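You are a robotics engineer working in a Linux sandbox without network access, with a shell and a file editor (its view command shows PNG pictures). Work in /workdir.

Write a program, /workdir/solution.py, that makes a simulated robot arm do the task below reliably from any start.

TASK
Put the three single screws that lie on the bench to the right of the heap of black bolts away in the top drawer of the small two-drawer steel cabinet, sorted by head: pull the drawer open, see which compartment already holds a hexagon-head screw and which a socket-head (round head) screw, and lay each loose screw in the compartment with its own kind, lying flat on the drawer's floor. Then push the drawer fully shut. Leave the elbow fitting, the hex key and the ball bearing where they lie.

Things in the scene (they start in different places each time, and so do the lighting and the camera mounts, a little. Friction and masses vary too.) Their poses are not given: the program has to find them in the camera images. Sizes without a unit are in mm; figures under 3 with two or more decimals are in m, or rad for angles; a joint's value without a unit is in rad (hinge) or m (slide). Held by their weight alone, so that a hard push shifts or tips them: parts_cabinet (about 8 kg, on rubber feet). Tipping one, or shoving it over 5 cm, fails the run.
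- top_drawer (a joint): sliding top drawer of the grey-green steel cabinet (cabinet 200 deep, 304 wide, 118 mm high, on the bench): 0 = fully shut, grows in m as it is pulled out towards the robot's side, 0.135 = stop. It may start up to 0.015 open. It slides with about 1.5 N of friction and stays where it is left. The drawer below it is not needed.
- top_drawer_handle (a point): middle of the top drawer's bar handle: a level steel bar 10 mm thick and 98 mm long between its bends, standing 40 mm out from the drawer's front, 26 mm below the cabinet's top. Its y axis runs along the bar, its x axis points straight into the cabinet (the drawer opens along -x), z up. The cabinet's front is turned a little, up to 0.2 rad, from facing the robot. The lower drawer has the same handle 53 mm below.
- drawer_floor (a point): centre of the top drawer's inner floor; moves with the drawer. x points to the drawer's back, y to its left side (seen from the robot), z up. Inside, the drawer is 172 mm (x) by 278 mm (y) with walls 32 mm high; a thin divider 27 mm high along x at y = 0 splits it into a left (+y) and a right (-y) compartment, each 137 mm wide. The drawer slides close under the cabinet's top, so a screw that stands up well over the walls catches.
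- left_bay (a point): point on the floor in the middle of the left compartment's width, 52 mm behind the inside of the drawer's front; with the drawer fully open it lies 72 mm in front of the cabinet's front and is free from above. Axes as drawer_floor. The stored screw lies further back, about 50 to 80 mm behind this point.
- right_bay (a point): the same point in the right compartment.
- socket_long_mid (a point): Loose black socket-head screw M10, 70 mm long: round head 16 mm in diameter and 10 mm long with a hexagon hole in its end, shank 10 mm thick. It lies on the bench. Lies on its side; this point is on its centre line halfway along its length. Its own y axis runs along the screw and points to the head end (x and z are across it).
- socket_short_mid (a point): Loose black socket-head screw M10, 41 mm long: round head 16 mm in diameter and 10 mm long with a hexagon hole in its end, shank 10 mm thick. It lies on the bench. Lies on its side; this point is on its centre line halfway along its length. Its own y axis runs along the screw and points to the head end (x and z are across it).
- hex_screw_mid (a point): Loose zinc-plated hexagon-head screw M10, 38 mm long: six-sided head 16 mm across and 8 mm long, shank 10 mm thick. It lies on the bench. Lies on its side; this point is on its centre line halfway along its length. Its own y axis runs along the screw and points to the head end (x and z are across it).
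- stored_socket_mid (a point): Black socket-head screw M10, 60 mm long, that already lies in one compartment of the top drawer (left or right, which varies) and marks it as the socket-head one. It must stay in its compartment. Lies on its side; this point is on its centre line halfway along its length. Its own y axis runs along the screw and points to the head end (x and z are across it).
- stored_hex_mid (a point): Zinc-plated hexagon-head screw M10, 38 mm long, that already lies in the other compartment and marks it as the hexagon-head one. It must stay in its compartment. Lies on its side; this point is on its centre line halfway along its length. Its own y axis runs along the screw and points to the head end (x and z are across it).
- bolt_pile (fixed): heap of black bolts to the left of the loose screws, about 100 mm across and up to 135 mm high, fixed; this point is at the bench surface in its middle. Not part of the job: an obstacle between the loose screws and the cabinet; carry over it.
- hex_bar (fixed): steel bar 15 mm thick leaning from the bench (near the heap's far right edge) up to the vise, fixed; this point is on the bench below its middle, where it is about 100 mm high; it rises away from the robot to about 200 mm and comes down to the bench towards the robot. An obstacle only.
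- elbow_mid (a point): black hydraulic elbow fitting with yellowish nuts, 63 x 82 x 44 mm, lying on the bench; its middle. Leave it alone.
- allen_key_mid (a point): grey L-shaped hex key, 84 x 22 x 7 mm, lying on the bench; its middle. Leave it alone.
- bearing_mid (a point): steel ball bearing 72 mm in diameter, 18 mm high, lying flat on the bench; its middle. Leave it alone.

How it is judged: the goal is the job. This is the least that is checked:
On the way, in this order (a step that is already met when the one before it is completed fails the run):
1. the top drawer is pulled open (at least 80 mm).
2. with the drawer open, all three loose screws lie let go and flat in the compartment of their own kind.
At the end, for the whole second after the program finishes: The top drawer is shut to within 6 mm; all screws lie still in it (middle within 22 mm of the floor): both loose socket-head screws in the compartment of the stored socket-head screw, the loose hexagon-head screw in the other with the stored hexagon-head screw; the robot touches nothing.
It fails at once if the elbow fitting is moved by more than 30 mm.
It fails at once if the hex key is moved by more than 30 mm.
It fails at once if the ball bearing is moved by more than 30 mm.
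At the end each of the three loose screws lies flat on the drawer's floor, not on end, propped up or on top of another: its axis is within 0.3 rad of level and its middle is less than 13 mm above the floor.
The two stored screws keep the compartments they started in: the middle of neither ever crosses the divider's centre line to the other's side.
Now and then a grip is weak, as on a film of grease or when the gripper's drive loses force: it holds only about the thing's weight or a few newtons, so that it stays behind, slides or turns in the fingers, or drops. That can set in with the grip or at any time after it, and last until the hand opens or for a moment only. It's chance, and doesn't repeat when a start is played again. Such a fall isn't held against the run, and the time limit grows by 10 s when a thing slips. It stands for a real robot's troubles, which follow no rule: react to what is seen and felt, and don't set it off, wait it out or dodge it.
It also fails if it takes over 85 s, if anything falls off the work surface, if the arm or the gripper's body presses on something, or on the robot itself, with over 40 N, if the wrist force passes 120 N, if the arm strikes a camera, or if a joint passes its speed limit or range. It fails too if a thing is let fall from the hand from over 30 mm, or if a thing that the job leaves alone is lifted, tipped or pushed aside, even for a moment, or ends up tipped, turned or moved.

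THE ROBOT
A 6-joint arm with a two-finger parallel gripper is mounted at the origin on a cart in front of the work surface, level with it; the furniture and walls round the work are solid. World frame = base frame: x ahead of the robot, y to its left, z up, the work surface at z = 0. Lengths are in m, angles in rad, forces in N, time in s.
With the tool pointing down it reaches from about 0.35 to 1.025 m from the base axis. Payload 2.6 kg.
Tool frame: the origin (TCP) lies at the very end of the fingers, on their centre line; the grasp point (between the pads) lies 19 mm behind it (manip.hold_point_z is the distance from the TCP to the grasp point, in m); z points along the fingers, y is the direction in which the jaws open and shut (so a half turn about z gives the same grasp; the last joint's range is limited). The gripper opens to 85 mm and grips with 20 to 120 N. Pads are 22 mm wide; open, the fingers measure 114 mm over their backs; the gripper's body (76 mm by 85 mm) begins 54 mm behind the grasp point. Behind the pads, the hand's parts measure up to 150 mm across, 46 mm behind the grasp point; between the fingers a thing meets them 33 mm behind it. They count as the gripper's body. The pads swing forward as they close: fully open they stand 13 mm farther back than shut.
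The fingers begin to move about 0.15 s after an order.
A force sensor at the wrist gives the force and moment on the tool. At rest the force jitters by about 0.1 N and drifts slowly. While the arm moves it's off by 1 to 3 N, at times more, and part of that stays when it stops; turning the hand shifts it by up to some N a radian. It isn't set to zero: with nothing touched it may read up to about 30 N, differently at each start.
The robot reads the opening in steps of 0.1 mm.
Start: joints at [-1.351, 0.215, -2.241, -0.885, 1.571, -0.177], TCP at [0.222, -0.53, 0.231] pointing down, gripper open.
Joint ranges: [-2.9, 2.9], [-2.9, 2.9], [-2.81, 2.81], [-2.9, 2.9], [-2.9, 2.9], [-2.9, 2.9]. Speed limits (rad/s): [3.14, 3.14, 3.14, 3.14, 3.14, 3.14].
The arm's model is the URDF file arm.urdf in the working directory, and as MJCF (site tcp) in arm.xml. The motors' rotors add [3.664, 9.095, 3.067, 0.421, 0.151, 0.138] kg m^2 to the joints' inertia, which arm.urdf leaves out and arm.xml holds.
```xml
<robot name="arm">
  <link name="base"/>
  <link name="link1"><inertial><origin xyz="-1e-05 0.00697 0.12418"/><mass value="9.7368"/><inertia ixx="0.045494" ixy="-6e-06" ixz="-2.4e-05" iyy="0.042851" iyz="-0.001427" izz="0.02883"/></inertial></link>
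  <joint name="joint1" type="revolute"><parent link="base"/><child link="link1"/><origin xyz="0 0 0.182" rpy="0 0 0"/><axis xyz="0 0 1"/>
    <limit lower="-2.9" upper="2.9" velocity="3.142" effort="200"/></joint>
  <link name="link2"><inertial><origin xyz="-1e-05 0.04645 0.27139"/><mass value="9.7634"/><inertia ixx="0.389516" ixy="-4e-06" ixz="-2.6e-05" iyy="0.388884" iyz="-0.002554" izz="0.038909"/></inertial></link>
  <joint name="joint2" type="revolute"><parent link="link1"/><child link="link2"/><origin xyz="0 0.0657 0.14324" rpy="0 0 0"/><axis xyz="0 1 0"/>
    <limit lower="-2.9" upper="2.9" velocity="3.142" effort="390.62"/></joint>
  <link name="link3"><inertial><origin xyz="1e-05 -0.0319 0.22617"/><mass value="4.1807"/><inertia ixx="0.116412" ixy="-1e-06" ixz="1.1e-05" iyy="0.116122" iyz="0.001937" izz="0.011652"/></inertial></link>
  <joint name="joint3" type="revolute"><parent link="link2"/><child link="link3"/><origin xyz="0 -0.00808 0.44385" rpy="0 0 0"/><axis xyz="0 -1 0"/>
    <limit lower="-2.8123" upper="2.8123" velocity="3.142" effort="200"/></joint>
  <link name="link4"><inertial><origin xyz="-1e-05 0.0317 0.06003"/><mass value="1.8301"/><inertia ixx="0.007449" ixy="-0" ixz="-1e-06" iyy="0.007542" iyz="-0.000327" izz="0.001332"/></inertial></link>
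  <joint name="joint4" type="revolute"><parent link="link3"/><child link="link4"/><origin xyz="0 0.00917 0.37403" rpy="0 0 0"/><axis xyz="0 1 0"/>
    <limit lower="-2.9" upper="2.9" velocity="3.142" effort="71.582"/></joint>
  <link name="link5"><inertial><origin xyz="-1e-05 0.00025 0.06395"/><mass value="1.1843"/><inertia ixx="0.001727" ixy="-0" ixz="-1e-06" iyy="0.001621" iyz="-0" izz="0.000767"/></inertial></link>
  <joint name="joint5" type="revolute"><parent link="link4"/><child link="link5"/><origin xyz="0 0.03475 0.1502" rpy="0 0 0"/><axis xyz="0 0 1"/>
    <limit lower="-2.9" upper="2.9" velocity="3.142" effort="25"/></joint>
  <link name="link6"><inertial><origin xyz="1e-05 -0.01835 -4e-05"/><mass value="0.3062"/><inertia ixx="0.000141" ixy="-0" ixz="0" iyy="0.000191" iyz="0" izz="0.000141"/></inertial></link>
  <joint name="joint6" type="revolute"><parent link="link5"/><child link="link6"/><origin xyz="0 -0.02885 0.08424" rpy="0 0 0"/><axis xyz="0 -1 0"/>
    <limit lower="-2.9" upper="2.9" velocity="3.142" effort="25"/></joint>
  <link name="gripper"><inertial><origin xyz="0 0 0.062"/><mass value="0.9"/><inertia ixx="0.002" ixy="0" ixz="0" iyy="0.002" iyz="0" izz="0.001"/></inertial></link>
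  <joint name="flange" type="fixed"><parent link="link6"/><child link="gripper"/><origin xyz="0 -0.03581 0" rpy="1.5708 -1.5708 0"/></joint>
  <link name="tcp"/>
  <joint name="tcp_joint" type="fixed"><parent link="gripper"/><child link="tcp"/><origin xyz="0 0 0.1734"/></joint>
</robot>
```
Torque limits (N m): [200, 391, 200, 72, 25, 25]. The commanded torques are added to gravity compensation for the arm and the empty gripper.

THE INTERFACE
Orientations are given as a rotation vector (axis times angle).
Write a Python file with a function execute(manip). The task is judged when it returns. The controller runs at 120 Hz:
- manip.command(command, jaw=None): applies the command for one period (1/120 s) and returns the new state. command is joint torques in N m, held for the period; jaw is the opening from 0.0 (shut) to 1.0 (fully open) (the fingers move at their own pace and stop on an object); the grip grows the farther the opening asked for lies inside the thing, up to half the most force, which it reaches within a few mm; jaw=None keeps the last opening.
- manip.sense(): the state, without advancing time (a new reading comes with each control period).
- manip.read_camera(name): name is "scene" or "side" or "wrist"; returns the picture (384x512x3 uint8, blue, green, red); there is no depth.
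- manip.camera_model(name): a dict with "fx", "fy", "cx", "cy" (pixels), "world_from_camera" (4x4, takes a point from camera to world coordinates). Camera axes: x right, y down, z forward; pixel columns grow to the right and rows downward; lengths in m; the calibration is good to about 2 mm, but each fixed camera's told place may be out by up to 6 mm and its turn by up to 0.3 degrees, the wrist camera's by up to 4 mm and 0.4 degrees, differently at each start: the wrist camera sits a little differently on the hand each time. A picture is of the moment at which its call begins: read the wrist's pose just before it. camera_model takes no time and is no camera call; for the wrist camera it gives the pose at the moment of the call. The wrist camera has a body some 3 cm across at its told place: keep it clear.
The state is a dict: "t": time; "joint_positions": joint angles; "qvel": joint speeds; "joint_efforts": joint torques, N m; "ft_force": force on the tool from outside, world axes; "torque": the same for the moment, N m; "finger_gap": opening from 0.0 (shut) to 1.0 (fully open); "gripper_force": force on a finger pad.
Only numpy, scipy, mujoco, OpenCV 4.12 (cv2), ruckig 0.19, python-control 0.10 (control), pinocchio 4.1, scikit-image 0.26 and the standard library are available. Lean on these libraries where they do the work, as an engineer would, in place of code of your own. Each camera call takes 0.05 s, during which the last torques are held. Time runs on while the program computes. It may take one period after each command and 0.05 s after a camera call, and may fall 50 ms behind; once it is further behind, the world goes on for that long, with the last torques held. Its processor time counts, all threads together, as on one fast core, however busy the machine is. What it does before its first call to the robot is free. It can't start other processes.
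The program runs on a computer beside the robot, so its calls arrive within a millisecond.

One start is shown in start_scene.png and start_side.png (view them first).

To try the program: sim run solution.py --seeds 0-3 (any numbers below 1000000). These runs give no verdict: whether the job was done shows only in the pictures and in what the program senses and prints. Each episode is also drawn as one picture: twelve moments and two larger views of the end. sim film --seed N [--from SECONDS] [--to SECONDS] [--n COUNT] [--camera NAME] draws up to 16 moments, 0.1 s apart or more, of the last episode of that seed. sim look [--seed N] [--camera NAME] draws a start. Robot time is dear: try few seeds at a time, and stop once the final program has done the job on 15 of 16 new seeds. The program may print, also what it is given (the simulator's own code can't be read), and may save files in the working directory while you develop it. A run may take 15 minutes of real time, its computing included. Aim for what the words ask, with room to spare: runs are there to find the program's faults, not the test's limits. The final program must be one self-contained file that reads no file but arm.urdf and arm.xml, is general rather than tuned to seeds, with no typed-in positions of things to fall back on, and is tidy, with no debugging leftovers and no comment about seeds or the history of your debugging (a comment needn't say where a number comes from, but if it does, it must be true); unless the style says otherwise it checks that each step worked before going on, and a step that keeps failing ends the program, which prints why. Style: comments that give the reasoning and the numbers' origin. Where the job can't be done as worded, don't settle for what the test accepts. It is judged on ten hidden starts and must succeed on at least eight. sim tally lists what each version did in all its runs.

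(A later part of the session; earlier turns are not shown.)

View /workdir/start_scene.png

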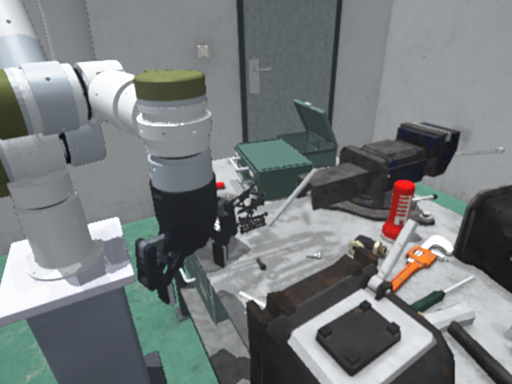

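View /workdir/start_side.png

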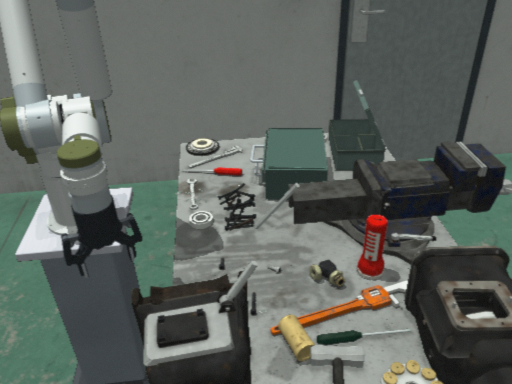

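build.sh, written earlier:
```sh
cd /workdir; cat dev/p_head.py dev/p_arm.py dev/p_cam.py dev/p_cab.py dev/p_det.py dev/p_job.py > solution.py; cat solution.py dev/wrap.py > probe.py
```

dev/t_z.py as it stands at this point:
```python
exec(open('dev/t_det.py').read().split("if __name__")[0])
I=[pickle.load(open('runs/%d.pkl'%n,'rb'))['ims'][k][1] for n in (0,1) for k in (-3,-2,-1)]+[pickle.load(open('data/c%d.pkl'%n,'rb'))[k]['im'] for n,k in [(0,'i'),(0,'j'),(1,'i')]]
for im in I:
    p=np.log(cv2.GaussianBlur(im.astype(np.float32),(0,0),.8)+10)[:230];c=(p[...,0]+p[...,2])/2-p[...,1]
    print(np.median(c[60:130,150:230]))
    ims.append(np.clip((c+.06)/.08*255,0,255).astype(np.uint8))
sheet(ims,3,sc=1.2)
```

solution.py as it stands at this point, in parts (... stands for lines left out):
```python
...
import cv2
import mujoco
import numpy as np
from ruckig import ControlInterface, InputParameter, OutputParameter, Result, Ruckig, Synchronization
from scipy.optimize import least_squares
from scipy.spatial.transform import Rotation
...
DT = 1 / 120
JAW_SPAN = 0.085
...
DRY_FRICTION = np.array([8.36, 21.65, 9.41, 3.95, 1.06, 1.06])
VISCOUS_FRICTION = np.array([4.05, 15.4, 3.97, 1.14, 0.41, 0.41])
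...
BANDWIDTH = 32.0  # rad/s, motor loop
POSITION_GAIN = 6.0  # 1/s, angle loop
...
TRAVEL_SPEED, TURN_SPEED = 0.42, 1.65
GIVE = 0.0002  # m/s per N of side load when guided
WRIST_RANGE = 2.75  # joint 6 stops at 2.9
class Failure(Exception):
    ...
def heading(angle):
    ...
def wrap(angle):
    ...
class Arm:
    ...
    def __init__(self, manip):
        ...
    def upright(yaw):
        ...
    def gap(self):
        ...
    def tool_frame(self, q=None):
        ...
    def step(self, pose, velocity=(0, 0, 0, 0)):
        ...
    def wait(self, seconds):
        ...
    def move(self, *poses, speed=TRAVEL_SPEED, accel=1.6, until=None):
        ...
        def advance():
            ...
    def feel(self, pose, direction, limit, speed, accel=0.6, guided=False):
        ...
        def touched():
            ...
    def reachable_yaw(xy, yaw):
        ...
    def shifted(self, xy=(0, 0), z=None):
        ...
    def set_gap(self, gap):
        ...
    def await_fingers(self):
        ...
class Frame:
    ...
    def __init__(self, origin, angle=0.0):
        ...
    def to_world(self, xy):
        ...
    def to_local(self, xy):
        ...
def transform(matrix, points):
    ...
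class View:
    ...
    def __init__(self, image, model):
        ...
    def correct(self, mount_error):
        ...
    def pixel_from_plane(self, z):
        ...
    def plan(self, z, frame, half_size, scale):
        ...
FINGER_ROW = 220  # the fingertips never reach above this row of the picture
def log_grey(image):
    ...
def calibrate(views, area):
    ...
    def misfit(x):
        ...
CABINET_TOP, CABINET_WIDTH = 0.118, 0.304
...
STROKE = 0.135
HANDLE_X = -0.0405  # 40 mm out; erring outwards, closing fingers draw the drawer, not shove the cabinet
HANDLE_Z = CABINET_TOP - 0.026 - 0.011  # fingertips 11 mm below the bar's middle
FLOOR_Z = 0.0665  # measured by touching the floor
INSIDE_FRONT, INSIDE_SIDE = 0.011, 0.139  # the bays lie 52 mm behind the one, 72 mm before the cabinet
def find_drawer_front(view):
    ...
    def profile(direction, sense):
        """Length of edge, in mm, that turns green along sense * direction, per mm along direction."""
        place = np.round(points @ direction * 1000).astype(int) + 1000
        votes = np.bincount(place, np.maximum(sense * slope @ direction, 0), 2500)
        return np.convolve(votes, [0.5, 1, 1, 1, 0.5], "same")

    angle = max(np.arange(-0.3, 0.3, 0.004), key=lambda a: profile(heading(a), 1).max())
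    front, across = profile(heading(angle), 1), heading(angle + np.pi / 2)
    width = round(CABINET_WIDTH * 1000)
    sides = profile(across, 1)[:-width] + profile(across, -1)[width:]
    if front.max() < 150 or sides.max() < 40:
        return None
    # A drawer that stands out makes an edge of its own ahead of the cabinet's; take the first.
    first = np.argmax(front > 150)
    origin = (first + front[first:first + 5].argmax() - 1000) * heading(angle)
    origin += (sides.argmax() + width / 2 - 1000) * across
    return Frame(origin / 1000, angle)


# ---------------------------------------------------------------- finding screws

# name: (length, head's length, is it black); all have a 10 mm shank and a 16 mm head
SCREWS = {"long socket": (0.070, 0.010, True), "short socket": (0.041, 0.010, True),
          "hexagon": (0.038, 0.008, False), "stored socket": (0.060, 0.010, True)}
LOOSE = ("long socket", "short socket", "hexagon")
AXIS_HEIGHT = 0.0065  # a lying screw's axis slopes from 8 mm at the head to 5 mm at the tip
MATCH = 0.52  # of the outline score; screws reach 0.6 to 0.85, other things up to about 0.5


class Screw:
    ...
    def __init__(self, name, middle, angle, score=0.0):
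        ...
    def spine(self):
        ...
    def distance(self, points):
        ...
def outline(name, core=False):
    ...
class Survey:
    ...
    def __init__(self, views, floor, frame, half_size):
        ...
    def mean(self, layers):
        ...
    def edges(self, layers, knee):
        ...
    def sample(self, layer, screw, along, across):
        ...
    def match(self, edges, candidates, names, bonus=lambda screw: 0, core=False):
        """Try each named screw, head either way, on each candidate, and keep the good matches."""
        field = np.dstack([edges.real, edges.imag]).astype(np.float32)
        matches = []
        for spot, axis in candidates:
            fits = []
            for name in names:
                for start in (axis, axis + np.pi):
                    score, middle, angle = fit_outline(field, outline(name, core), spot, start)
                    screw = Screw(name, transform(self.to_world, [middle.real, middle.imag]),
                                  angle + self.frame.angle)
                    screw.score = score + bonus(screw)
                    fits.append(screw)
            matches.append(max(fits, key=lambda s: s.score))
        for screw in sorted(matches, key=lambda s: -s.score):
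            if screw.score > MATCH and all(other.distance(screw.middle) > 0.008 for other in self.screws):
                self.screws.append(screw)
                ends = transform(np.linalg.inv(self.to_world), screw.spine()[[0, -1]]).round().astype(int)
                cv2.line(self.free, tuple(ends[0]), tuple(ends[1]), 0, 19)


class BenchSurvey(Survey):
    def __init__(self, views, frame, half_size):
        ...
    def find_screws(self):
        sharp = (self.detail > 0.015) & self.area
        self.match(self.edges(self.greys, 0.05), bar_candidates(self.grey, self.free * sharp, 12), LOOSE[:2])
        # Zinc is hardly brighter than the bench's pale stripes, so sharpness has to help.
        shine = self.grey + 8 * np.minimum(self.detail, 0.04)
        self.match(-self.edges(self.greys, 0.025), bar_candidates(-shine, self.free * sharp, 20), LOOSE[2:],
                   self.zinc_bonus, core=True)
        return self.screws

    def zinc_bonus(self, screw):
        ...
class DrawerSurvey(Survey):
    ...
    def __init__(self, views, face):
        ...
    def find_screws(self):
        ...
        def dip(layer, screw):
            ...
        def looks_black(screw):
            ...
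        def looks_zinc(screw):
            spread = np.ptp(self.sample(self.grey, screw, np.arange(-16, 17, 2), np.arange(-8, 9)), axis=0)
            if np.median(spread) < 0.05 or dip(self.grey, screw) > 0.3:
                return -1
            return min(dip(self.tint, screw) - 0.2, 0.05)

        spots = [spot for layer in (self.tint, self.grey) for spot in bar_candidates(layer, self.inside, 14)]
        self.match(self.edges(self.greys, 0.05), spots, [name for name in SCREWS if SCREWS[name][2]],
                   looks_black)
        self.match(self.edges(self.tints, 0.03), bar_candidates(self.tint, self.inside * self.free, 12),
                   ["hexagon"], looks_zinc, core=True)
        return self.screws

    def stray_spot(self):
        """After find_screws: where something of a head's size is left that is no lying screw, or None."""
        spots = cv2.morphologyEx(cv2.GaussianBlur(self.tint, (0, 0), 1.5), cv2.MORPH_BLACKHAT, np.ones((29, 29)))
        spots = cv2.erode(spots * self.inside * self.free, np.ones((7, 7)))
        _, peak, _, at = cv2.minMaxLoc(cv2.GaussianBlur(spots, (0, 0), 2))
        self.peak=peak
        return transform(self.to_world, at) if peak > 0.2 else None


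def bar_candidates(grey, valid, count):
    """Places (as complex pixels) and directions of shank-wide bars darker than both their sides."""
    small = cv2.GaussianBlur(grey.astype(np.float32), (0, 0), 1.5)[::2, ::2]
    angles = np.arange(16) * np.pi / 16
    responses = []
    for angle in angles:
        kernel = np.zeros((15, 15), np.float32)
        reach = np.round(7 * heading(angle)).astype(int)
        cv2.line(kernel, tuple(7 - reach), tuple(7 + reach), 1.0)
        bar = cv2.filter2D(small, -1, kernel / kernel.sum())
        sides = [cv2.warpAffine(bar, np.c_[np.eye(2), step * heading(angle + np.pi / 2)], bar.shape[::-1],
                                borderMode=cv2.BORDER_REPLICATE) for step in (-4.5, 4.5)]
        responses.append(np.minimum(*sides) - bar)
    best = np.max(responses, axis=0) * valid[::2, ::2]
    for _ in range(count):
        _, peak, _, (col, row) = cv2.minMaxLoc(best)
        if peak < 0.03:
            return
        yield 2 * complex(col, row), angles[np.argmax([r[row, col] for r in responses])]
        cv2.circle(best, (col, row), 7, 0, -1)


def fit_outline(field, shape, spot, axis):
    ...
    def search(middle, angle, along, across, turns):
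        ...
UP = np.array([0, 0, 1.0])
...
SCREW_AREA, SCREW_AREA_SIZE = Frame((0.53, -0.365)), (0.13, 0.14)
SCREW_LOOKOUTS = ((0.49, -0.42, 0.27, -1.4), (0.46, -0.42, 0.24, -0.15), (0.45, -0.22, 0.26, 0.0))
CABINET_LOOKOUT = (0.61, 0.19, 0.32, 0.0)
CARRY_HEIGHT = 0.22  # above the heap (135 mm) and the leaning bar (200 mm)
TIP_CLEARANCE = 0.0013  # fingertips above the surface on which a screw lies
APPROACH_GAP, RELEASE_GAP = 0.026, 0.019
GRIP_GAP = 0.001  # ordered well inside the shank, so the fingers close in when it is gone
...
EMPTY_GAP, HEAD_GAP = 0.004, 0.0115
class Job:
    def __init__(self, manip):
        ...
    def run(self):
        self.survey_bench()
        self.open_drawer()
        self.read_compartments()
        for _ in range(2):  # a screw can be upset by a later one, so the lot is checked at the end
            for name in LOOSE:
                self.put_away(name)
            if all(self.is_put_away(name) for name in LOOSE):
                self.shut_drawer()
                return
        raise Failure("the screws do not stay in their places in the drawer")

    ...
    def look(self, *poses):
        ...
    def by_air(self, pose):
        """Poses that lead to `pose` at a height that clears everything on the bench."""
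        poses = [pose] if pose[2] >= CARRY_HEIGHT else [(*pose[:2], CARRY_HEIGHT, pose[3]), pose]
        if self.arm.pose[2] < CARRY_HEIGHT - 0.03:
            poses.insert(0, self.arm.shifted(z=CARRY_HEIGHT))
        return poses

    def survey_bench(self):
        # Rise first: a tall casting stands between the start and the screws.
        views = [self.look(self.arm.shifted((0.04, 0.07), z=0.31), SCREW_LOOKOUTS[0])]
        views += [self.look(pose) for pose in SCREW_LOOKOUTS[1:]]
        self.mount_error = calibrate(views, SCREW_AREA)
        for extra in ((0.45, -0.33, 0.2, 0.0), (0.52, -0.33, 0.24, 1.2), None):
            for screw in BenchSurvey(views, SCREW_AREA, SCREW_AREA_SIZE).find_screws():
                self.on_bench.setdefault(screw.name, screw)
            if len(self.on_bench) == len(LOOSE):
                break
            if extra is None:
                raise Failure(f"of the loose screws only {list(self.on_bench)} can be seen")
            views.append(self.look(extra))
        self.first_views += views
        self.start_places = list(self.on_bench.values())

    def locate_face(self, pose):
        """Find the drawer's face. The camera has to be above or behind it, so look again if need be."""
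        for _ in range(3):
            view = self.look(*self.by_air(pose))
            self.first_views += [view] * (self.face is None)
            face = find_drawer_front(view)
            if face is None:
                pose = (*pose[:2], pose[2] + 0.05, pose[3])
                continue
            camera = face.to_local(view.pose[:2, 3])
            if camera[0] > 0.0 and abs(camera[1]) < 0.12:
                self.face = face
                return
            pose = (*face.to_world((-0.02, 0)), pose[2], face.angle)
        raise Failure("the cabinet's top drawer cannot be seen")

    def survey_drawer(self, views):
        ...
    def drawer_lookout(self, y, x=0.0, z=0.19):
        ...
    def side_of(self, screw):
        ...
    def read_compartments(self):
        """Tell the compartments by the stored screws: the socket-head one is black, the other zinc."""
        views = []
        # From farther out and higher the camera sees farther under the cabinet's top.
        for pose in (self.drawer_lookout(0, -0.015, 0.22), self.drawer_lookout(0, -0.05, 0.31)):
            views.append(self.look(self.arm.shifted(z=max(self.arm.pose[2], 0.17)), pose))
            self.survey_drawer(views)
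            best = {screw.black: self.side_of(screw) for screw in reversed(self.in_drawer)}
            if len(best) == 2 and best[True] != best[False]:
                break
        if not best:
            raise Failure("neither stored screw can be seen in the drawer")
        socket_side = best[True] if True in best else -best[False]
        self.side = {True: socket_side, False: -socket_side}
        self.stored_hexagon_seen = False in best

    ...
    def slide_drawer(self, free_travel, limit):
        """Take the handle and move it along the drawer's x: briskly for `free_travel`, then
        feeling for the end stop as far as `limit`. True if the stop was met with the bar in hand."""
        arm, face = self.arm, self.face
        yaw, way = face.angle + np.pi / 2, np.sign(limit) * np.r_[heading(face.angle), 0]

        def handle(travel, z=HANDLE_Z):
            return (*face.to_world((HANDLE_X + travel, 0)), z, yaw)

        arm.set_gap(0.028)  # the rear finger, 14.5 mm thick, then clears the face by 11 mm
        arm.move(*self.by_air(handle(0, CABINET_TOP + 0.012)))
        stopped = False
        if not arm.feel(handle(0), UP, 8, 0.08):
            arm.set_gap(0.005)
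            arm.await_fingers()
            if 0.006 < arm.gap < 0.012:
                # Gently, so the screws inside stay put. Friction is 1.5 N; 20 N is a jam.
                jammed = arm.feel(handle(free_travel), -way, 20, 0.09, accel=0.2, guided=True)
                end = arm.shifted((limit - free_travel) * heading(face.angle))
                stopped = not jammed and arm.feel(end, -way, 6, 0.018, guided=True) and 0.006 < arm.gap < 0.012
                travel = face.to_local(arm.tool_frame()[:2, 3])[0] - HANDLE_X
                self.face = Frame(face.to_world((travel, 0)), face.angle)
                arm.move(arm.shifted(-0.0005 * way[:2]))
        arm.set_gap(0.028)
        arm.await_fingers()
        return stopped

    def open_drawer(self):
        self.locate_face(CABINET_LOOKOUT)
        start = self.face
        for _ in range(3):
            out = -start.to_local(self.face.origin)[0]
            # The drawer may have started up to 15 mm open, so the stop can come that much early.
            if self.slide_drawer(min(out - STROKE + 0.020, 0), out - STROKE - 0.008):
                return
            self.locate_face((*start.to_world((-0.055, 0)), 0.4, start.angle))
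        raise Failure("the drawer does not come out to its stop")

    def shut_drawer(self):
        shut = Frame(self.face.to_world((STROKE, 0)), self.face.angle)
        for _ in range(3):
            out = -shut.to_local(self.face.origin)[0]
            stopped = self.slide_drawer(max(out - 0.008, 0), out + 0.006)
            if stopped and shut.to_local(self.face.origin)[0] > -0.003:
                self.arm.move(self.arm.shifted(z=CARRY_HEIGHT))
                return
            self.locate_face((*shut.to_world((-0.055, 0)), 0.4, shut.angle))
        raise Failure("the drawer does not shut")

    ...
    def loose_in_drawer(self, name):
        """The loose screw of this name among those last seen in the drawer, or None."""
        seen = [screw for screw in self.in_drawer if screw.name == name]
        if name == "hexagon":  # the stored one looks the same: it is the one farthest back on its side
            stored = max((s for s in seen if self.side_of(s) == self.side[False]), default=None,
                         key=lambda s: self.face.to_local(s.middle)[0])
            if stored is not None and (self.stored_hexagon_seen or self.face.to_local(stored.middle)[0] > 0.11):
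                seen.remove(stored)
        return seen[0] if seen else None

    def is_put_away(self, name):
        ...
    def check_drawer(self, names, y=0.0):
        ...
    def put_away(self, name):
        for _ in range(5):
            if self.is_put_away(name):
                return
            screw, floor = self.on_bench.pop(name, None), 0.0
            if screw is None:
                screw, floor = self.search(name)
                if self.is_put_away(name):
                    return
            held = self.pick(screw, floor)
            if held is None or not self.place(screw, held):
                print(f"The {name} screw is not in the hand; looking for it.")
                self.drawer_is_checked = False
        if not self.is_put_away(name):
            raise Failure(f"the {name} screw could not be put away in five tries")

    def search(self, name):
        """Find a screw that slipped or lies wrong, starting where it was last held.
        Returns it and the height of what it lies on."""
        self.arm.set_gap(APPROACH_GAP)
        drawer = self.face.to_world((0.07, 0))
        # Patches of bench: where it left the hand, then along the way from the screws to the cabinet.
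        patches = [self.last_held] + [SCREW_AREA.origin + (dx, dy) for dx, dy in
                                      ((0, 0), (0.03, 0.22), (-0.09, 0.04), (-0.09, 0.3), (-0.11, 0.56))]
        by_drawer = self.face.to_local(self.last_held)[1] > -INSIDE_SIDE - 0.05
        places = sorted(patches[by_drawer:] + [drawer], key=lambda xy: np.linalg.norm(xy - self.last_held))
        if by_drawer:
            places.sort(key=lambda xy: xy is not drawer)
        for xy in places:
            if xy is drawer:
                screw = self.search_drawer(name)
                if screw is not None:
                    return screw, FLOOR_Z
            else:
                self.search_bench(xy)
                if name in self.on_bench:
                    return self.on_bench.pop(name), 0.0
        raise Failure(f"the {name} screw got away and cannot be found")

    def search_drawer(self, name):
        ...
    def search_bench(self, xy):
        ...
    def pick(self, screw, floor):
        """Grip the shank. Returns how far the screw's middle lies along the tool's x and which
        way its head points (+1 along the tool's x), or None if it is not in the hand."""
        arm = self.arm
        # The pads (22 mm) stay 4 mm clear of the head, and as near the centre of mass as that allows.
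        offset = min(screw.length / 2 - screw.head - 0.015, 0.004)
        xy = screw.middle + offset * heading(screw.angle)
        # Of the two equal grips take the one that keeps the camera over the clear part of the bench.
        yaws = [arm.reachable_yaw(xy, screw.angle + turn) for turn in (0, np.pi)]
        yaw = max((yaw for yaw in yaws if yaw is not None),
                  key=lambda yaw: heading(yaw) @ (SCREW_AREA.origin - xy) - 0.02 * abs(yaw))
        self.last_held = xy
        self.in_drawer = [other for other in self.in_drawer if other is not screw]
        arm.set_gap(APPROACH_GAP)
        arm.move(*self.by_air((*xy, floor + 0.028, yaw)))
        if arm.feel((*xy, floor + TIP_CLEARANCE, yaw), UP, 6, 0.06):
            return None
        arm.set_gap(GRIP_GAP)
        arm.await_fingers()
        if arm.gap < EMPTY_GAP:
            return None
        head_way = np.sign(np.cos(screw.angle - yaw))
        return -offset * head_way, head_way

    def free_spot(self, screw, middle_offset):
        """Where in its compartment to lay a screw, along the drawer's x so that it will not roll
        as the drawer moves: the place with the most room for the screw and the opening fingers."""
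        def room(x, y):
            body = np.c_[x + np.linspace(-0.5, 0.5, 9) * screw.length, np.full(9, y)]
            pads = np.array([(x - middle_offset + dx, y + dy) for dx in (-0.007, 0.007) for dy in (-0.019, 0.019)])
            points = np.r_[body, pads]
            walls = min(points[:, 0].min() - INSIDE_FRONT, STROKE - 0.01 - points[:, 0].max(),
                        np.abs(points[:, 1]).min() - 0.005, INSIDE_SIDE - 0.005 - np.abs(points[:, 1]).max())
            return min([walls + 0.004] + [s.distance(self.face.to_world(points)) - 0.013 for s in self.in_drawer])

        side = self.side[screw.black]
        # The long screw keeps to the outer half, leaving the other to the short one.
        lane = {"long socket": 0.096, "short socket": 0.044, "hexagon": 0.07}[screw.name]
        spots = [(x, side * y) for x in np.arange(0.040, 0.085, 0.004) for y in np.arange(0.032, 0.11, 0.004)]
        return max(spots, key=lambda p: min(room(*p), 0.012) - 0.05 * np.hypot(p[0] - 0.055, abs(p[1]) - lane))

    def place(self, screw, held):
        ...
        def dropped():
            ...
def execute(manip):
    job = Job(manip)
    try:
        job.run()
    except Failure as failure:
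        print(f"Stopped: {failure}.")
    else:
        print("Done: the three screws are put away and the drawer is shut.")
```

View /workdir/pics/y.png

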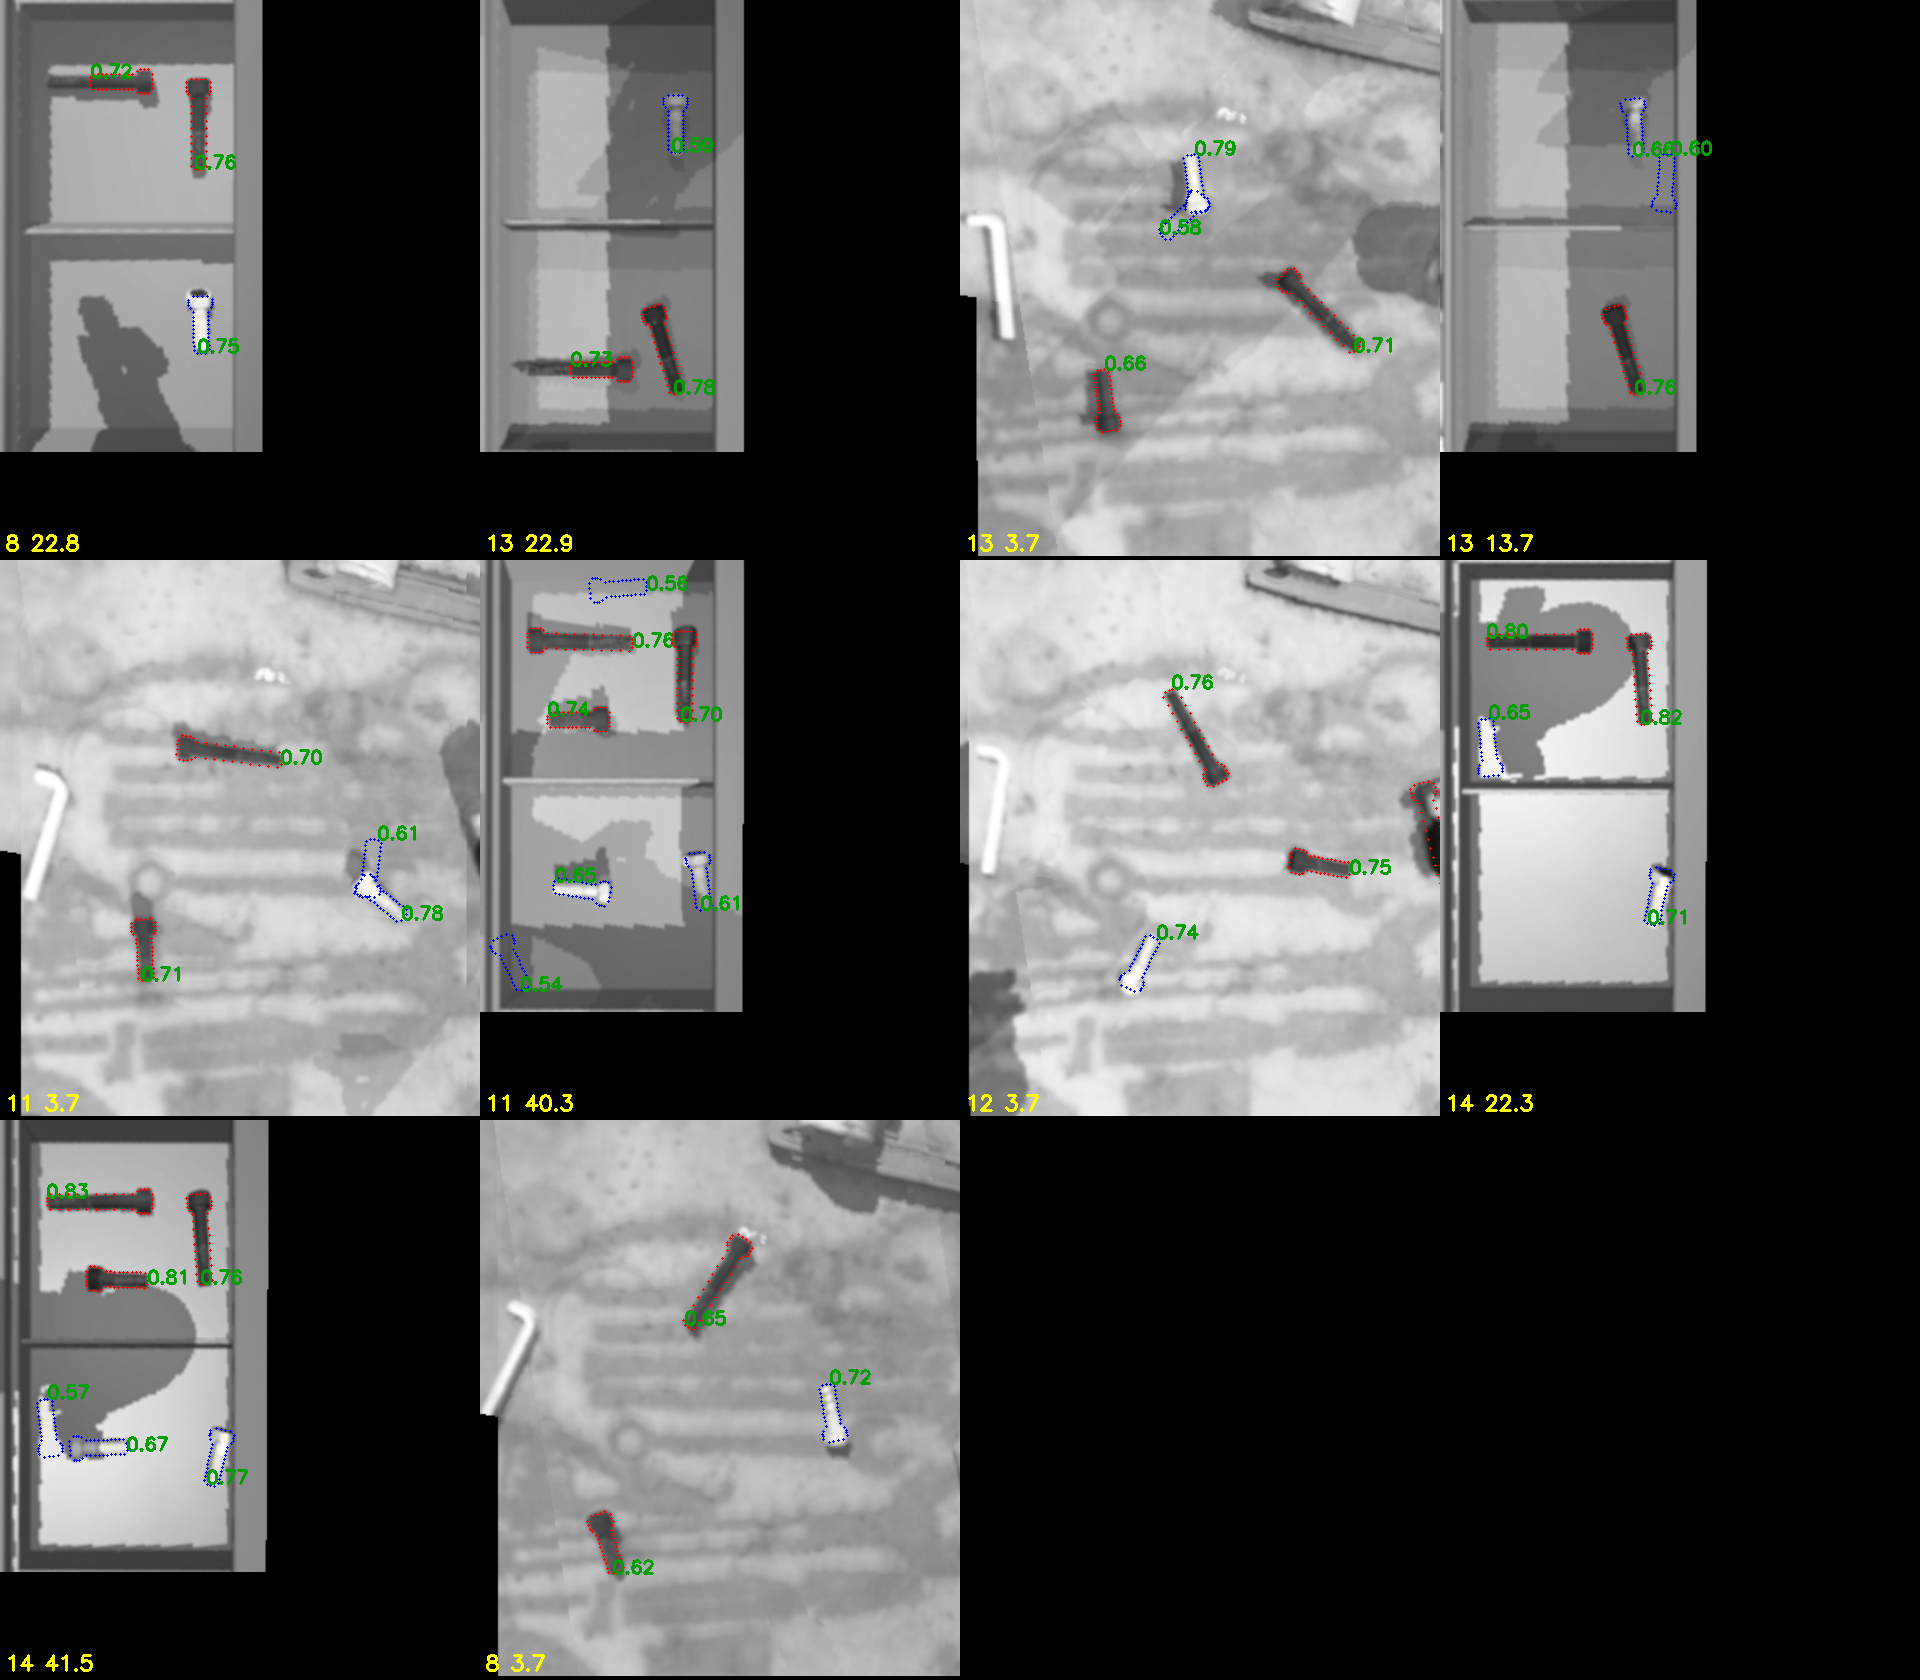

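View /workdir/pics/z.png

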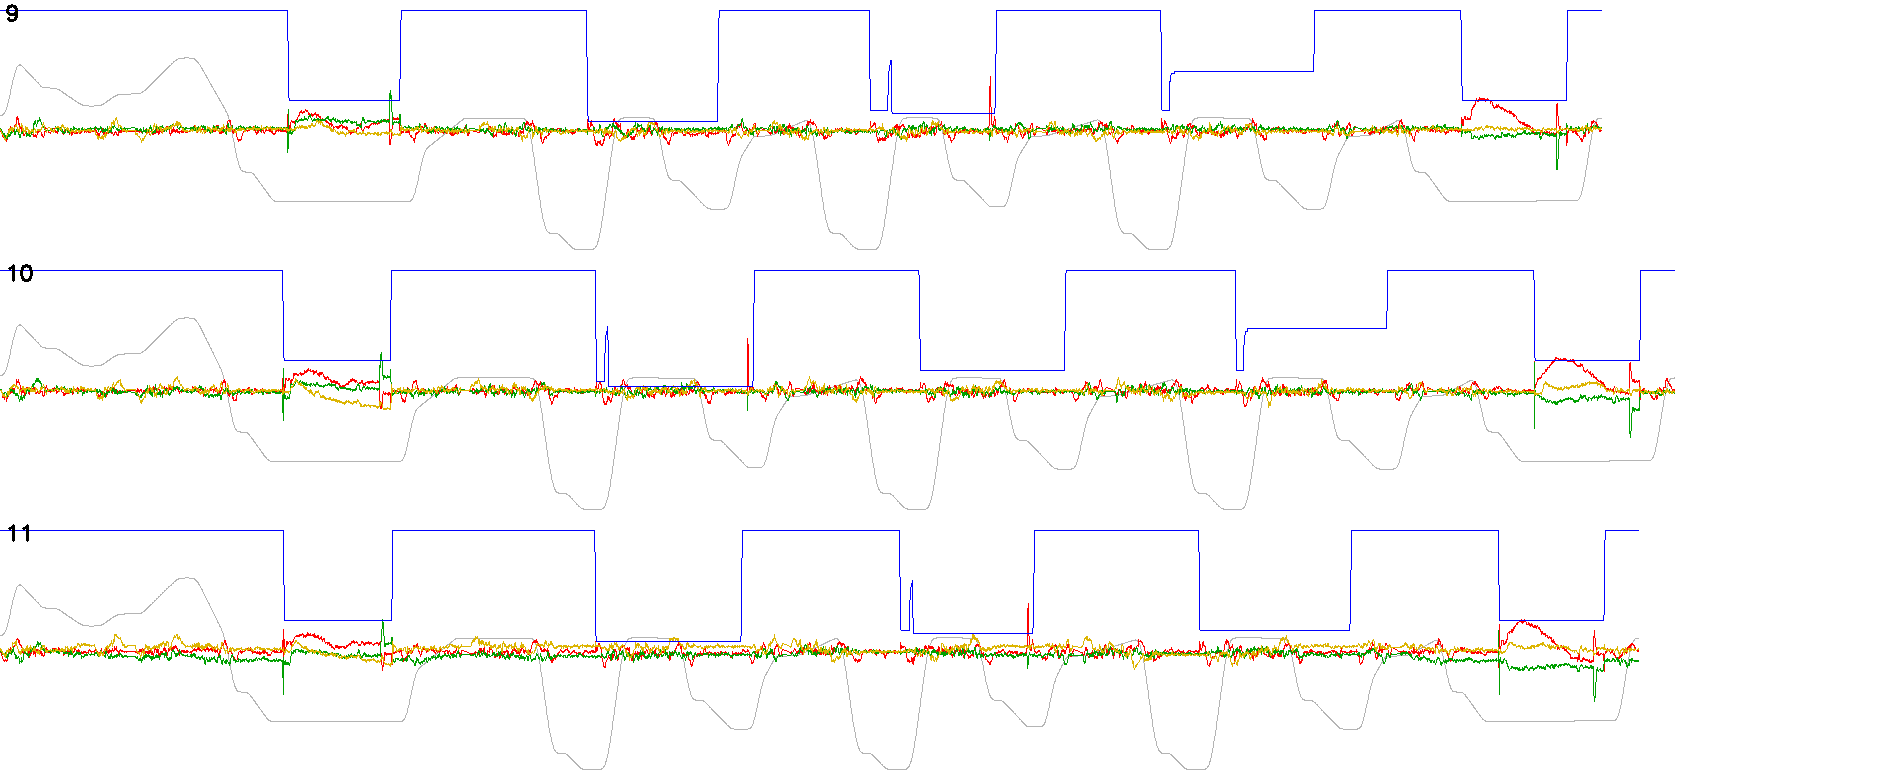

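```bash
cd /workdir; python - <<'E'
s=open('dev/p_det.py').read()
a=s.index('    def stray_spot');b=s.index('def bar_candidates')
s=s[:a].rstrip()+'\n\n\n'+s[b:]
s=s.replace("matches.append(max(fits, key=lambda s: s.score))","matches.append(max(fits, key=rank))").replace("sorted(matches, key=lambda s: -s.score)","sorted(matches, key=rank, reverse=True)")
s=s.replace('''        field = np.dstack([edges.real''','''        def rank(screw):
            # A short outline also fits the head end of a long screw: ask that the dark ends at the tip.
            if not screw.black:
                return screw.score
            beyond, shank = (self.sample(self.grey, screw, -500 * screw.length + way * np.arange(2, 9), [-2, 0, 2])
                             for way in (-1, 1))
            return screw.score + np.clip(beyond.mean() - shank.mean(), 0, 0.3)

        field = np.dstack([edges.real''')
s=s.replace("        return self.screws\n","        return sorted(self.screws, key=lambda s: -s.score)\n")
open('dev/p_det.py','w').write(s)
E
cat > dev/p_job.py <<'E'
# ---------------------------------------------------------------- the job

UP = np.array([0, 0, 1.0])
# Where the camera is aimed: the clear bench to the right of the heap, and the stretch left of it.
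# The first three poses differ in turn and place, as the calibration needs.
SCREW_AREA, SCREW_AREA_SIZE = Frame((0.53, -0.365)), (0.13, 0.14)
SCREW_LOOKOUTS = ((0.49, -0.42, 0.27, -1.4), (0.46, -0.42, 0.24, -0.15), (0.45, -0.22, 0.26, 0.0),
                  (0.45, -0.33, 0.20, 0.0), (0.52, -0.33, 0.24, 1.2))
CABINET_LOOKOUT = (0.61, 0.19, 0.32, 0.0)
SEARCH_PATCHES = ((0.53, -0.37), (0.56, -0.14), (0.43, -0.36), (0.43, -0.08), (0.43, 0.2), (0.6, -0.42))
CARRY_HEIGHT = 0.22  # above the heap (135 mm) and the leaning bar (200 mm)

TIP_CLEARANCE = 0.0013  # fingertips above the surface on which a screw lies
APPROACH_GAP, NARROW_GAP, HANDLE_GAP = 0.026, 0.019, 0.028
# The pads give: a 10 mm bar reads 6 to 7.5 mm in a firm grip and about 9 mm in a weak one.
# The opening ordered lies well inside that, so the fingers close in when the bar is gone.
GRIP_GAP, EMPTY_GAP = 0.001, 0.003


class Job:
    def __init__(self, manip):
        self.manip, self.arm = manip, Arm(manip)
        self.mount_error = np.zeros(6)
        self.first_views = []  # the bench before anything was touched
        self.face = None  # Frame of the drawer's face, where it is now
        self.side = {}  # is the screw black -> +1 for the left compartment, -1 for the right
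        self.on_bench = {}  # name -> Screw, for those known to lie there
        self.start_places, self.stored, self.in_drawer = [], [], []  # lists of Screws
        self.drawer_is_checked = False  # is in_drawer up to date?
        self.last_held = None  # where a screw was last felt in the hand

    def run(self):
        self.survey_bench()
        self.open_drawer()
        self.read_compartments()
        for _ in range(2):  # a screw can be upset by a later one, so the lot is checked at the end
            for name in LOOSE:
                self.put_away(name)
            if all(self.is_put_away(name) for name in LOOSE):
                self.shut_drawer()
                return
        raise Failure("the screws do not stay in their places in the drawer")

    # ---- looking

    def look(self, *poses):
        """Go through the poses and take a picture from the last."""
        self.arm.move(*poses)
        self.arm.wait(0.08)
        model = self.manip.camera_model("wrist")
        view = View(self.manip.read_camera("wrist"), model)
        view.correct(self.mount_error)
        return view

    def by_air(self, pose):
        """Poses that lead to `pose` at a height that clears everything on the bench."""
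        poses = [pose] if pose[2] >= CARRY_HEIGHT else [(*pose[:2], CARRY_HEIGHT, pose[3]), pose]
        if self.arm.pose[2] < CARRY_HEIGHT - 0.01:
            poses.insert(0, self.arm.shifted(z=CARRY_HEIGHT))
        return poses

    def survey_bench(self):
        """Calibrate the camera and find the three loose screws, with more views if need be."""
        views = self.first_views
        # Rise first: a tall casting stands between the start and the screws.
        views.append(self.look(self.arm.shifted((0.04, 0.07), z=0.31), SCREW_LOOKOUTS[0]))
        views.append(self.look(SCREW_LOOKOUTS[1]))
        for pose in SCREW_LOOKOUTS[2:]:
            views.append(self.look(pose))
            self.mount_error = calibrate(views, SCREW_AREA)
            screws = BenchSurvey(views, SCREW_AREA, SCREW_AREA_SIZE).find_screws()
            self.on_bench = {screw.name: screw for screw in reversed(screws)}  # the best of each name
            self.start_places = list(self.on_bench.values())
            if len(self.on_bench) == len(LOOSE) and all(s.score > SURE_MATCH for s in self.start_places):
                return
        if len(self.on_bench) < len(LOOSE):
            raise Failure(f"of the loose screws only {list(self.on_bench)} can be seen")

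    def locate_face(self, pose):
        """Find the drawer's face, and return the view that showed it."""
        for _ in range(3):
            view = self.look(*self.by_air(pose))
            face = find_drawer_front(view)
            if face is None:
                pose = (*pose[:2], pose[2] + 0.05, pose[3])
                continue
            # From ahead of the face, its lower edge would be taken for its upper.
            camera = face.to_local(view.pose[:2, 3])
            if camera[0] > 0.0 and abs(camera[1]) < 0.12:
                self.face = face
                return view
            pose = (*face.to_world((-0.02, 0)), pose[2], face.angle)
        raise Failure("the cabinet's top drawer cannot be seen")

    def check_drawer(self, thorough=False):
        """List the screws in the open drawer. Two views, as shadows and glare differ between them;
        `thorough` adds one from farther out, which sees farther under the cabinet's top."""
        y = np.copysign(0.05, self.face.to_local(self.arm.pose[:2])[1])
        lookouts = [(-0.005, y, 0.21), (-0.015, -y, CARRY_HEIGHT)] + thorough * [(-0.05, 0, 0.29)]
        views = []
        for x, y, z in lookouts:
            pose = (*self.face.to_world((x, y)), z, self.face.angle)
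            if np.linalg.norm(self.arm.pose[:2] - pose[:2]) < 0.15:  # only the cabinet to clear
                views.append(self.look(self.arm.shifted(z=max(self.arm.pose[2], 0.17)), pose))
            else:
                views.append(self.look(*self.by_air(pose)))
        self.in_drawer = DrawerSurvey(views, self.face).find_screws()
        self.drawer_is_checked = True

    def side_of(self, screw):
        return np.sign(self.face.to_local(screw.middle)[1])

    def read_compartments(self):
        """Tell the compartments by the stored screws: the socket-head one is black, the other zinc."""
        for thorough in (False, True):
            self.check_drawer(thorough)
            best = {screw.black: screw for screw in reversed(self.in_drawer)}
            if len(best) == 2 and self.side_of(best[True]) != self.side_of(best[False]):
                break
        if not best:
            raise Failure("neither stored screw can be seen in the drawer")
        surest = self.in_drawer[0]
        self.side = {surest.black: self.side_of(surest), not surest.black: -self.side_of(surest)}
        self.stored = [screw for screw in best.values() if self.side_of(screw) == self.side[screw.black]]

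    # ---- the drawer

    def slide_drawer(self, free_travel, limit):
        """Take the handle and move it along the drawer's x: briskly for `free_travel`, then
        feeling for the end stop as far as `limit`. True if the stop was met with the bar in hand."""
        arm, face = self.arm, self.face
        inwards = heading(face.angle)
        against = -np.sign(limit) * np.r_[inwards, 0]
        handle = (*face.to_world((HANDLE_X, 0)), HANDLE_Z, face.angle + np.pi / 2)

        def holds_bar():
            return EMPTY_GAP < arm.gap < 0.012

        arm.set_gap(HANDLE_GAP)  # the rear finger, 14.5 mm thick, then clears the face by 12 mm
        arm.move(*self.by_air((*handle[:2], CABINET_TOP + 0.012, handle[3])))
        stopped = False
        if not arm.feel(handle, UP, 8, 0.08):
            arm.set_gap(GRIP_GAP)
            arm.await_fingers()
            if holds_bar():
                # Gently, so the screws inside stay put. Friction is 1.5 N; 15 N is a jam.
                jammed = arm.feel(arm.shifted(free_travel * inwards), against, 15, 0.09, accel=0.2, guided=True)
                end = arm.shifted((limit - free_travel) * inwards)
                stopped = not jammed and arm.feel(end, against, 6, 0.018, guided=True) and holds_bar()
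                travel = face.to_local(arm.tool_frame()[:2, 3])[0] - HANDLE_X
                self.face = Frame(face.to_world((travel, 0)), face.angle)
                arm.move(arm.shifted(0.0005 * against[:2]))  # take the load off before letting go
        arm.set_gap(HANDLE_GAP)
        arm.await_fingers()
        return stopped

    def open_drawer(self):
        self.first_views.append(self.locate_face(CABINET_LOOKOUT))
        start = self.face
        for _ in range(3):
            out = -start.to_local(self.face.origin)[0]
            # The drawer may have started up to 15 mm open, so the stop can come that much early.
            if self.slide_drawer(min(out - STROKE + 0.020, 0), min(out - STROKE, 0) - 0.008):
                return
            self.locate_face((*start.to_world((-0.055, 0)), 0.4, start.angle))
        raise Failure("the drawer does not come out to its stop")

    def shut_drawer(self):
        shut = Frame(self.face.to_world((STROKE, 0)), self.face.angle)
        for _ in range(3):
            out = max(-shut.to_local(self.face.origin)[0], 0)
            stopped = self.slide_drawer(max(out - 0.008, 0), out + 0.006)
            if stopped and shut.to_local(self.face.origin)[0] > -0.002:
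                self.arm.move(self.arm.shifted(z=CARRY_HEIGHT))
                return
            self.locate_face((*shut.to_world((-0.055, 0)), 0.4, shut.angle))
        raise Failure("the drawer does not shut")

    # ---- the screws

    def loose_in_drawer(self, name):
        """The loose screw of this name among those last seen in the drawer, or None."""
        if name in self.on_bench:
            return None
        length, _, black = SCREWS[name]
        alike = [s for s in self.in_drawer if s.black == black and abs(s.length - length) < 0.011]
        if name != "short socket":
            # One of them may be the stored screw: it is where it was, or else at the back.
            own = [s for s in alike if self.side_of(s) == self.side[black]]
            stored = ([s for s in own if any(old.distance(s.middle) < 0.012 for old in self.stored)]
                      or [s for s in own if self.face.to_local(s.middle)[0] > 0.1])
            alike = [s for s in alike if s not in stored[:1]]
        return alike[0] if alike else None

    def is_put_away(self, name):
        """Does it lie flat in its own compartment, and across no other screw?"""
        screw = self.loose_in_drawer(name)
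        return (screw is not None and self.side_of(screw) == self.side[screw.black]
                and all(other.distance(screw.spine()) > 0.006 for other in self.in_drawer
                        if other is not screw and other.score > SURE_MATCH))

    def put_away(self, name):
        for _ in range(4):
            if self.is_put_away(name):
                return
            strayed = name not in self.on_bench
            screw, floor = self.search(name) if strayed else (self.on_bench.pop(name), 0.0)
            if floor == FLOOR_Z and self.is_put_away(name):
                return
            self.in_drawer = [other for other in self.in_drawer if other is not screw]
            self.drawer_is_checked = False
            grip = self.pick(screw, floor, strayed)
            if grip is not None and self.place(screw, *grip):
                self.check_drawer()
            else:
                print(f"The {name} screw is not in the hand; looking for it.")
        if not self.is_put_away(name):
            raise Failure(f"the {name} screw could not be put away in four tries")

    def search(self, name):
        """Find a screw that slipped or lies wrong, starting where it was last held.
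        Returns it and the height of what it lies on."""
        self.arm.set_gap(APPROACH_GAP)
        self.arm.await_fingers()
        patches = sorted(SEARCH_PATCHES, key=lambda xy: np.linalg.norm(xy - self.last_held))
        if self.face.to_local(self.last_held)[1] > -INSIDE_SIDE - 0.06:  # over the drawer, or nearly
            places = ["drawer"] + patches
        else:
            places = [tuple(self.last_held)] + patches[:2] + ["drawer"] + patches[2:]
        for place in places:
            if place == "drawer":
                if not self.drawer_is_checked:
                    self.check_drawer()
                if self.loose_in_drawer(name) is None:
                    self.check_drawer(thorough=True)
                if self.loose_in_drawer(name) is not None:
                    return self.loose_in_drawer(name), FLOOR_Z
            else:
                screw = self.search_bench(name, place)
                if screw is not None:
                    return screw, 0.0
        raise Failure(f"the {name} screw got away and cannot be found")

    def search_bench(self, name, xy):
        """Look for a screw in the patch of bench round xy, from two views 12 cm apart."""
        patch, size = Frame((np.clip(xy[0], 0.43, 0.6), max(xy[1], -0.4))), (0.14, 0.17)
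        poses = [(max(patch.origin[0] - 0.06, 0.38), patch.origin[1] + dy, 0.27, 0.0) for dy in (-0.06, 0.06)]
        poses.sort(key=lambda pose: abs(pose[1] - self.arm.pose[1]))
        views = [self.look(*self.by_air(pose)) for pose in poses]
        before = BenchSurvey(self.first_views, patch, size)
        best = {}
        for screw in BenchSurvey(views, patch, size).find_screws():
            # The heap's bolts and the tools look like screws too, but they were there from the start.
            was_clutter = 0.02 < np.median(before.sample(before.detail, screw, np.arange(-16, 17, 4), [-4, 0, 4])) < 1
            if not was_clutter or any(start.distance(screw.middle) < 0.015 for start in self.start_places):
                best.setdefault(screw.name, screw)
        # The falling screw may have struck one that is still waiting.
        self.on_bench.update({n: s for n, s in best.items() if n in self.on_bench and s.score > SURE_MATCH})
        return best.get(name)

    def pick(self, screw, floor, strayed):
        """Grip the shank. Returns how far the screw's middle lies along the tool's x and which
        way its head points (+1 along the tool's x), or None if it is not in the hand."""
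        arm = self.arm
        # The pads (22 mm) stay 4 mm clear of the head, and as near the centre of mass, some 4 mm
        # from the middle towards the head, as that allows.
        offset = min(screw.length / 2 - screw.head - 0.015, 0.004)
        xy = self.last_held = screw.middle + offset * heading(screw.angle)
        # Of the two equal grips take the one that puts the camera towards the nearest open space.
        space = min(SCREW_AREA.origin, self.face.origin, key=lambda p: np.linalg.norm(p - xy))
        yaws = [arm.reachable_yaw(xy, screw.angle + turn) for turn in (0, np.pi)]
        yaw = max((yaw for yaw in yaws if yaw is not None),
                  key=lambda yaw: heading(yaw) @ (space - xy) - 0.02 * abs(yaw))
        # A screw that has strayed may lie close to something: come down narrow, and feel all the way.
        arm.set_gap(NARROW_GAP if strayed else APPROACH_GAP)
        arm.move(*self.by_air((*xy, 0.14 if strayed else 0.028, yaw)))
        if arm.feel((*xy, floor + TIP_CLEARANCE, yaw), UP, 6, 0.08 if strayed else 0.06):
            if arm.pose[2] > floor + 0.004:
                arm.move(arm.shifted(z=arm.pose[2] + 0.02))
                return None
        arm.set_gap(GRIP_GAP)
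        arm.await_fingers()
        if arm.gap < EMPTY_GAP:
            return None
        head_way = np.sign(np.cos(screw.angle - yaw))
        return -offset * head_way, head_way

    def free_spot(self, screw, middle_offset):
        """Where in its compartment to lay a screw, along the drawer's x so that it will not roll
        as the drawer moves: near its lane, with room for the screw and for the opening fingers."""
        def room(x, y):
            body = np.c_[x + np.linspace(-0.5, 0.5, 9) * screw.length, np.full(9, y)]
            pads = [(x - middle_offset + dx, y + dy) for dx in (-0.007, 0.007) for dy in (-0.019, 0.019)]
            points = np.r_[body, pads]
            along, across = points[:, 0], np.abs(points[:, 1])
            walls = min(along.min() - INSIDE_FRONT + 0.004, STROKE - 0.006 - along.max(),
                        across.min(), INSIDE_SIDE - across.max())
            points = self.face.to_world(points)
            return min([walls, 0.012] + [other.distance(points) - 0.013 for other in self.in_drawer])

        # The long screw keeps to the outer half, leaving the other to the short one.
        lane = {"long socket": 0.096, "short socket": 0.044, "hexagon": 0.07}[screw.name]
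        spots = [(x, self.side[screw.black] * y)
                 for x in np.arange(0.040, 0.085, 0.004) for y in np.arange(0.032, 0.11, 0.004)]
        return max(spots, key=lambda p: room(*p) - 0.05 * np.hypot(p[0] - 0.055, abs(p[1]) - lane))

    def place(self, screw, middle_offset, head_way):
        """Carry the screw to the drawer and lay it down. False if it was lost on the way."""
        arm = self.arm
        x, y = self.free_spot(screw, middle_offset)
        reach = screw.length / 2 + abs(middle_offset)  # from the pads' middle to the head's end

        def dropped():
            self.last_held = arm.pose[:2]
            return arm.gap < EMPTY_GAP

        # High enough for a screw that has swung head down in a weak grip.
        above = (*self.face.to_world((x - middle_offset, y)), FLOOR_Z + 0.05, self.face.angle)
        if arm.move(*self.by_air(above), until=dropped):
            return False
        down = FLOOR_Z + TIP_CLEARANCE + 0.0005
        arm.feel(arm.shifted(z=down), UP, 4, 0.06)
        height = arm.pose[2] - down
        if height > 0.01:
            # The head touched first. Let go now and it might stay standing, so ease the grip and
            # swing the hand down about the head, away from it, until the screw is level.
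            arm.set_gap(arm.gap + 0.0015)
            arm.await_fingers()
            reach, away = max(reach, height), -head_way * heading(self.face.angle)
            tilt = np.arcsin(height / reach)
            head = arm.pose[:2] - reach * np.cos(tilt) * away
            for angle in np.linspace(tilt, 0, 4)[1:]:
                arm.feel((*(head + reach * np.cos(angle) * away), down + reach * np.sin(angle), arm.pose[3]),
                         UP, 8, 0.05)
        arm.set_gap(NARROW_GAP)
        arm.await_fingers()
        return True


def execute(manip):
    try:
        Job(manip).run()
    except Failure as failure:
        print(f"Stopped: {failure}.")
    else:
        print("Done: the three screws are put away and the drawer is shut.")
E
python - <<'E'
s=open('/workdir/dev/p_det.py').read()
import re
s=re.sub(r"MATCH = 0.52.*\n","# Outline scores: screws reach 0.6 to 0.85, other things seldom over 0.5.\nMATCH, SURE_MATCH = 0.52, 0.6\n",s)
open('/workdir/dev/p_det.py','w').write(s)
E
cat > dev/t_all.py <<'E'
import pickle,sys,glob,time
exec(open('solution.py').read())
def mk(im,pose,K):return View(im,dict(world_from_camera=pose,fx=K[0,0],fy=K[1,1],cx=K[0,2],cy=K[1,2]))
MATCH=.45
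for n in range(len(glob.glob('runs/*'))):
    D=pickle.load(open('runs/%d.pkl'%n,'rb'));V=[mk(*i[1:]) for i in D['ims']];calibrate(V[:3],SCREW_AREA)
    f=lambda R:' '.join('%s%.2f'%(s.name[:3],s.score) for s in R)
    print(n,f(BenchSurvey(V[:3],SCREW_AREA,SCREW_AREA_SIZE).find_screws()))
    if n in (8,13):
        T=D['sv'][1][2];a=np.arctan2(T[1,0],T[0,0]);F=Frame(transform(T,[10,150]),a)
        for k in ([5],[5,6]):print('   ',f(DrawerSurvey([V[i] for i in k],F).find_screws()))
E
sh dev/build.sh; python dev/t_all.py
```

```text
0 hex0.84 sho0.74 lon0.71
1 hex0.83 sho0.68 lon0.68
2 hex0.79 sho0.75 lon0.75
3 hex0.83 lon0.72 sho0.69
4 hex0.78 lon0.68 sho0.66
5 lon0.72 hex0.70 sho0.69
6 lon0.69 sho0.69 hex0.65
7 hex0.73 sho0.72 lon0.71
8 hex0.72 lon0.65 sho0.62
    sto0.76 hex0.75 lon0.70
    sto0.72 hex0.71 lon0.69
9 hex0.83 lon0.76 sho0.71
10 lon0.76 sho0.73 hex0.72
11 hex0.78 sho0.71 lon0.70 hex0.61
12 lon0.76 sho0.75 hex0.74 lon0.57
13 lon0.71 sho0.66 sho0.52
    sto0.78 lon0.72 hex0.59 hex0.49 hex0.48 hex0.46
    sto0.75 lon0.71 hex0.63
14 sho0.76 lon0.72 hex0.69
15 sho0.75 lon0.73 hex0.73
```

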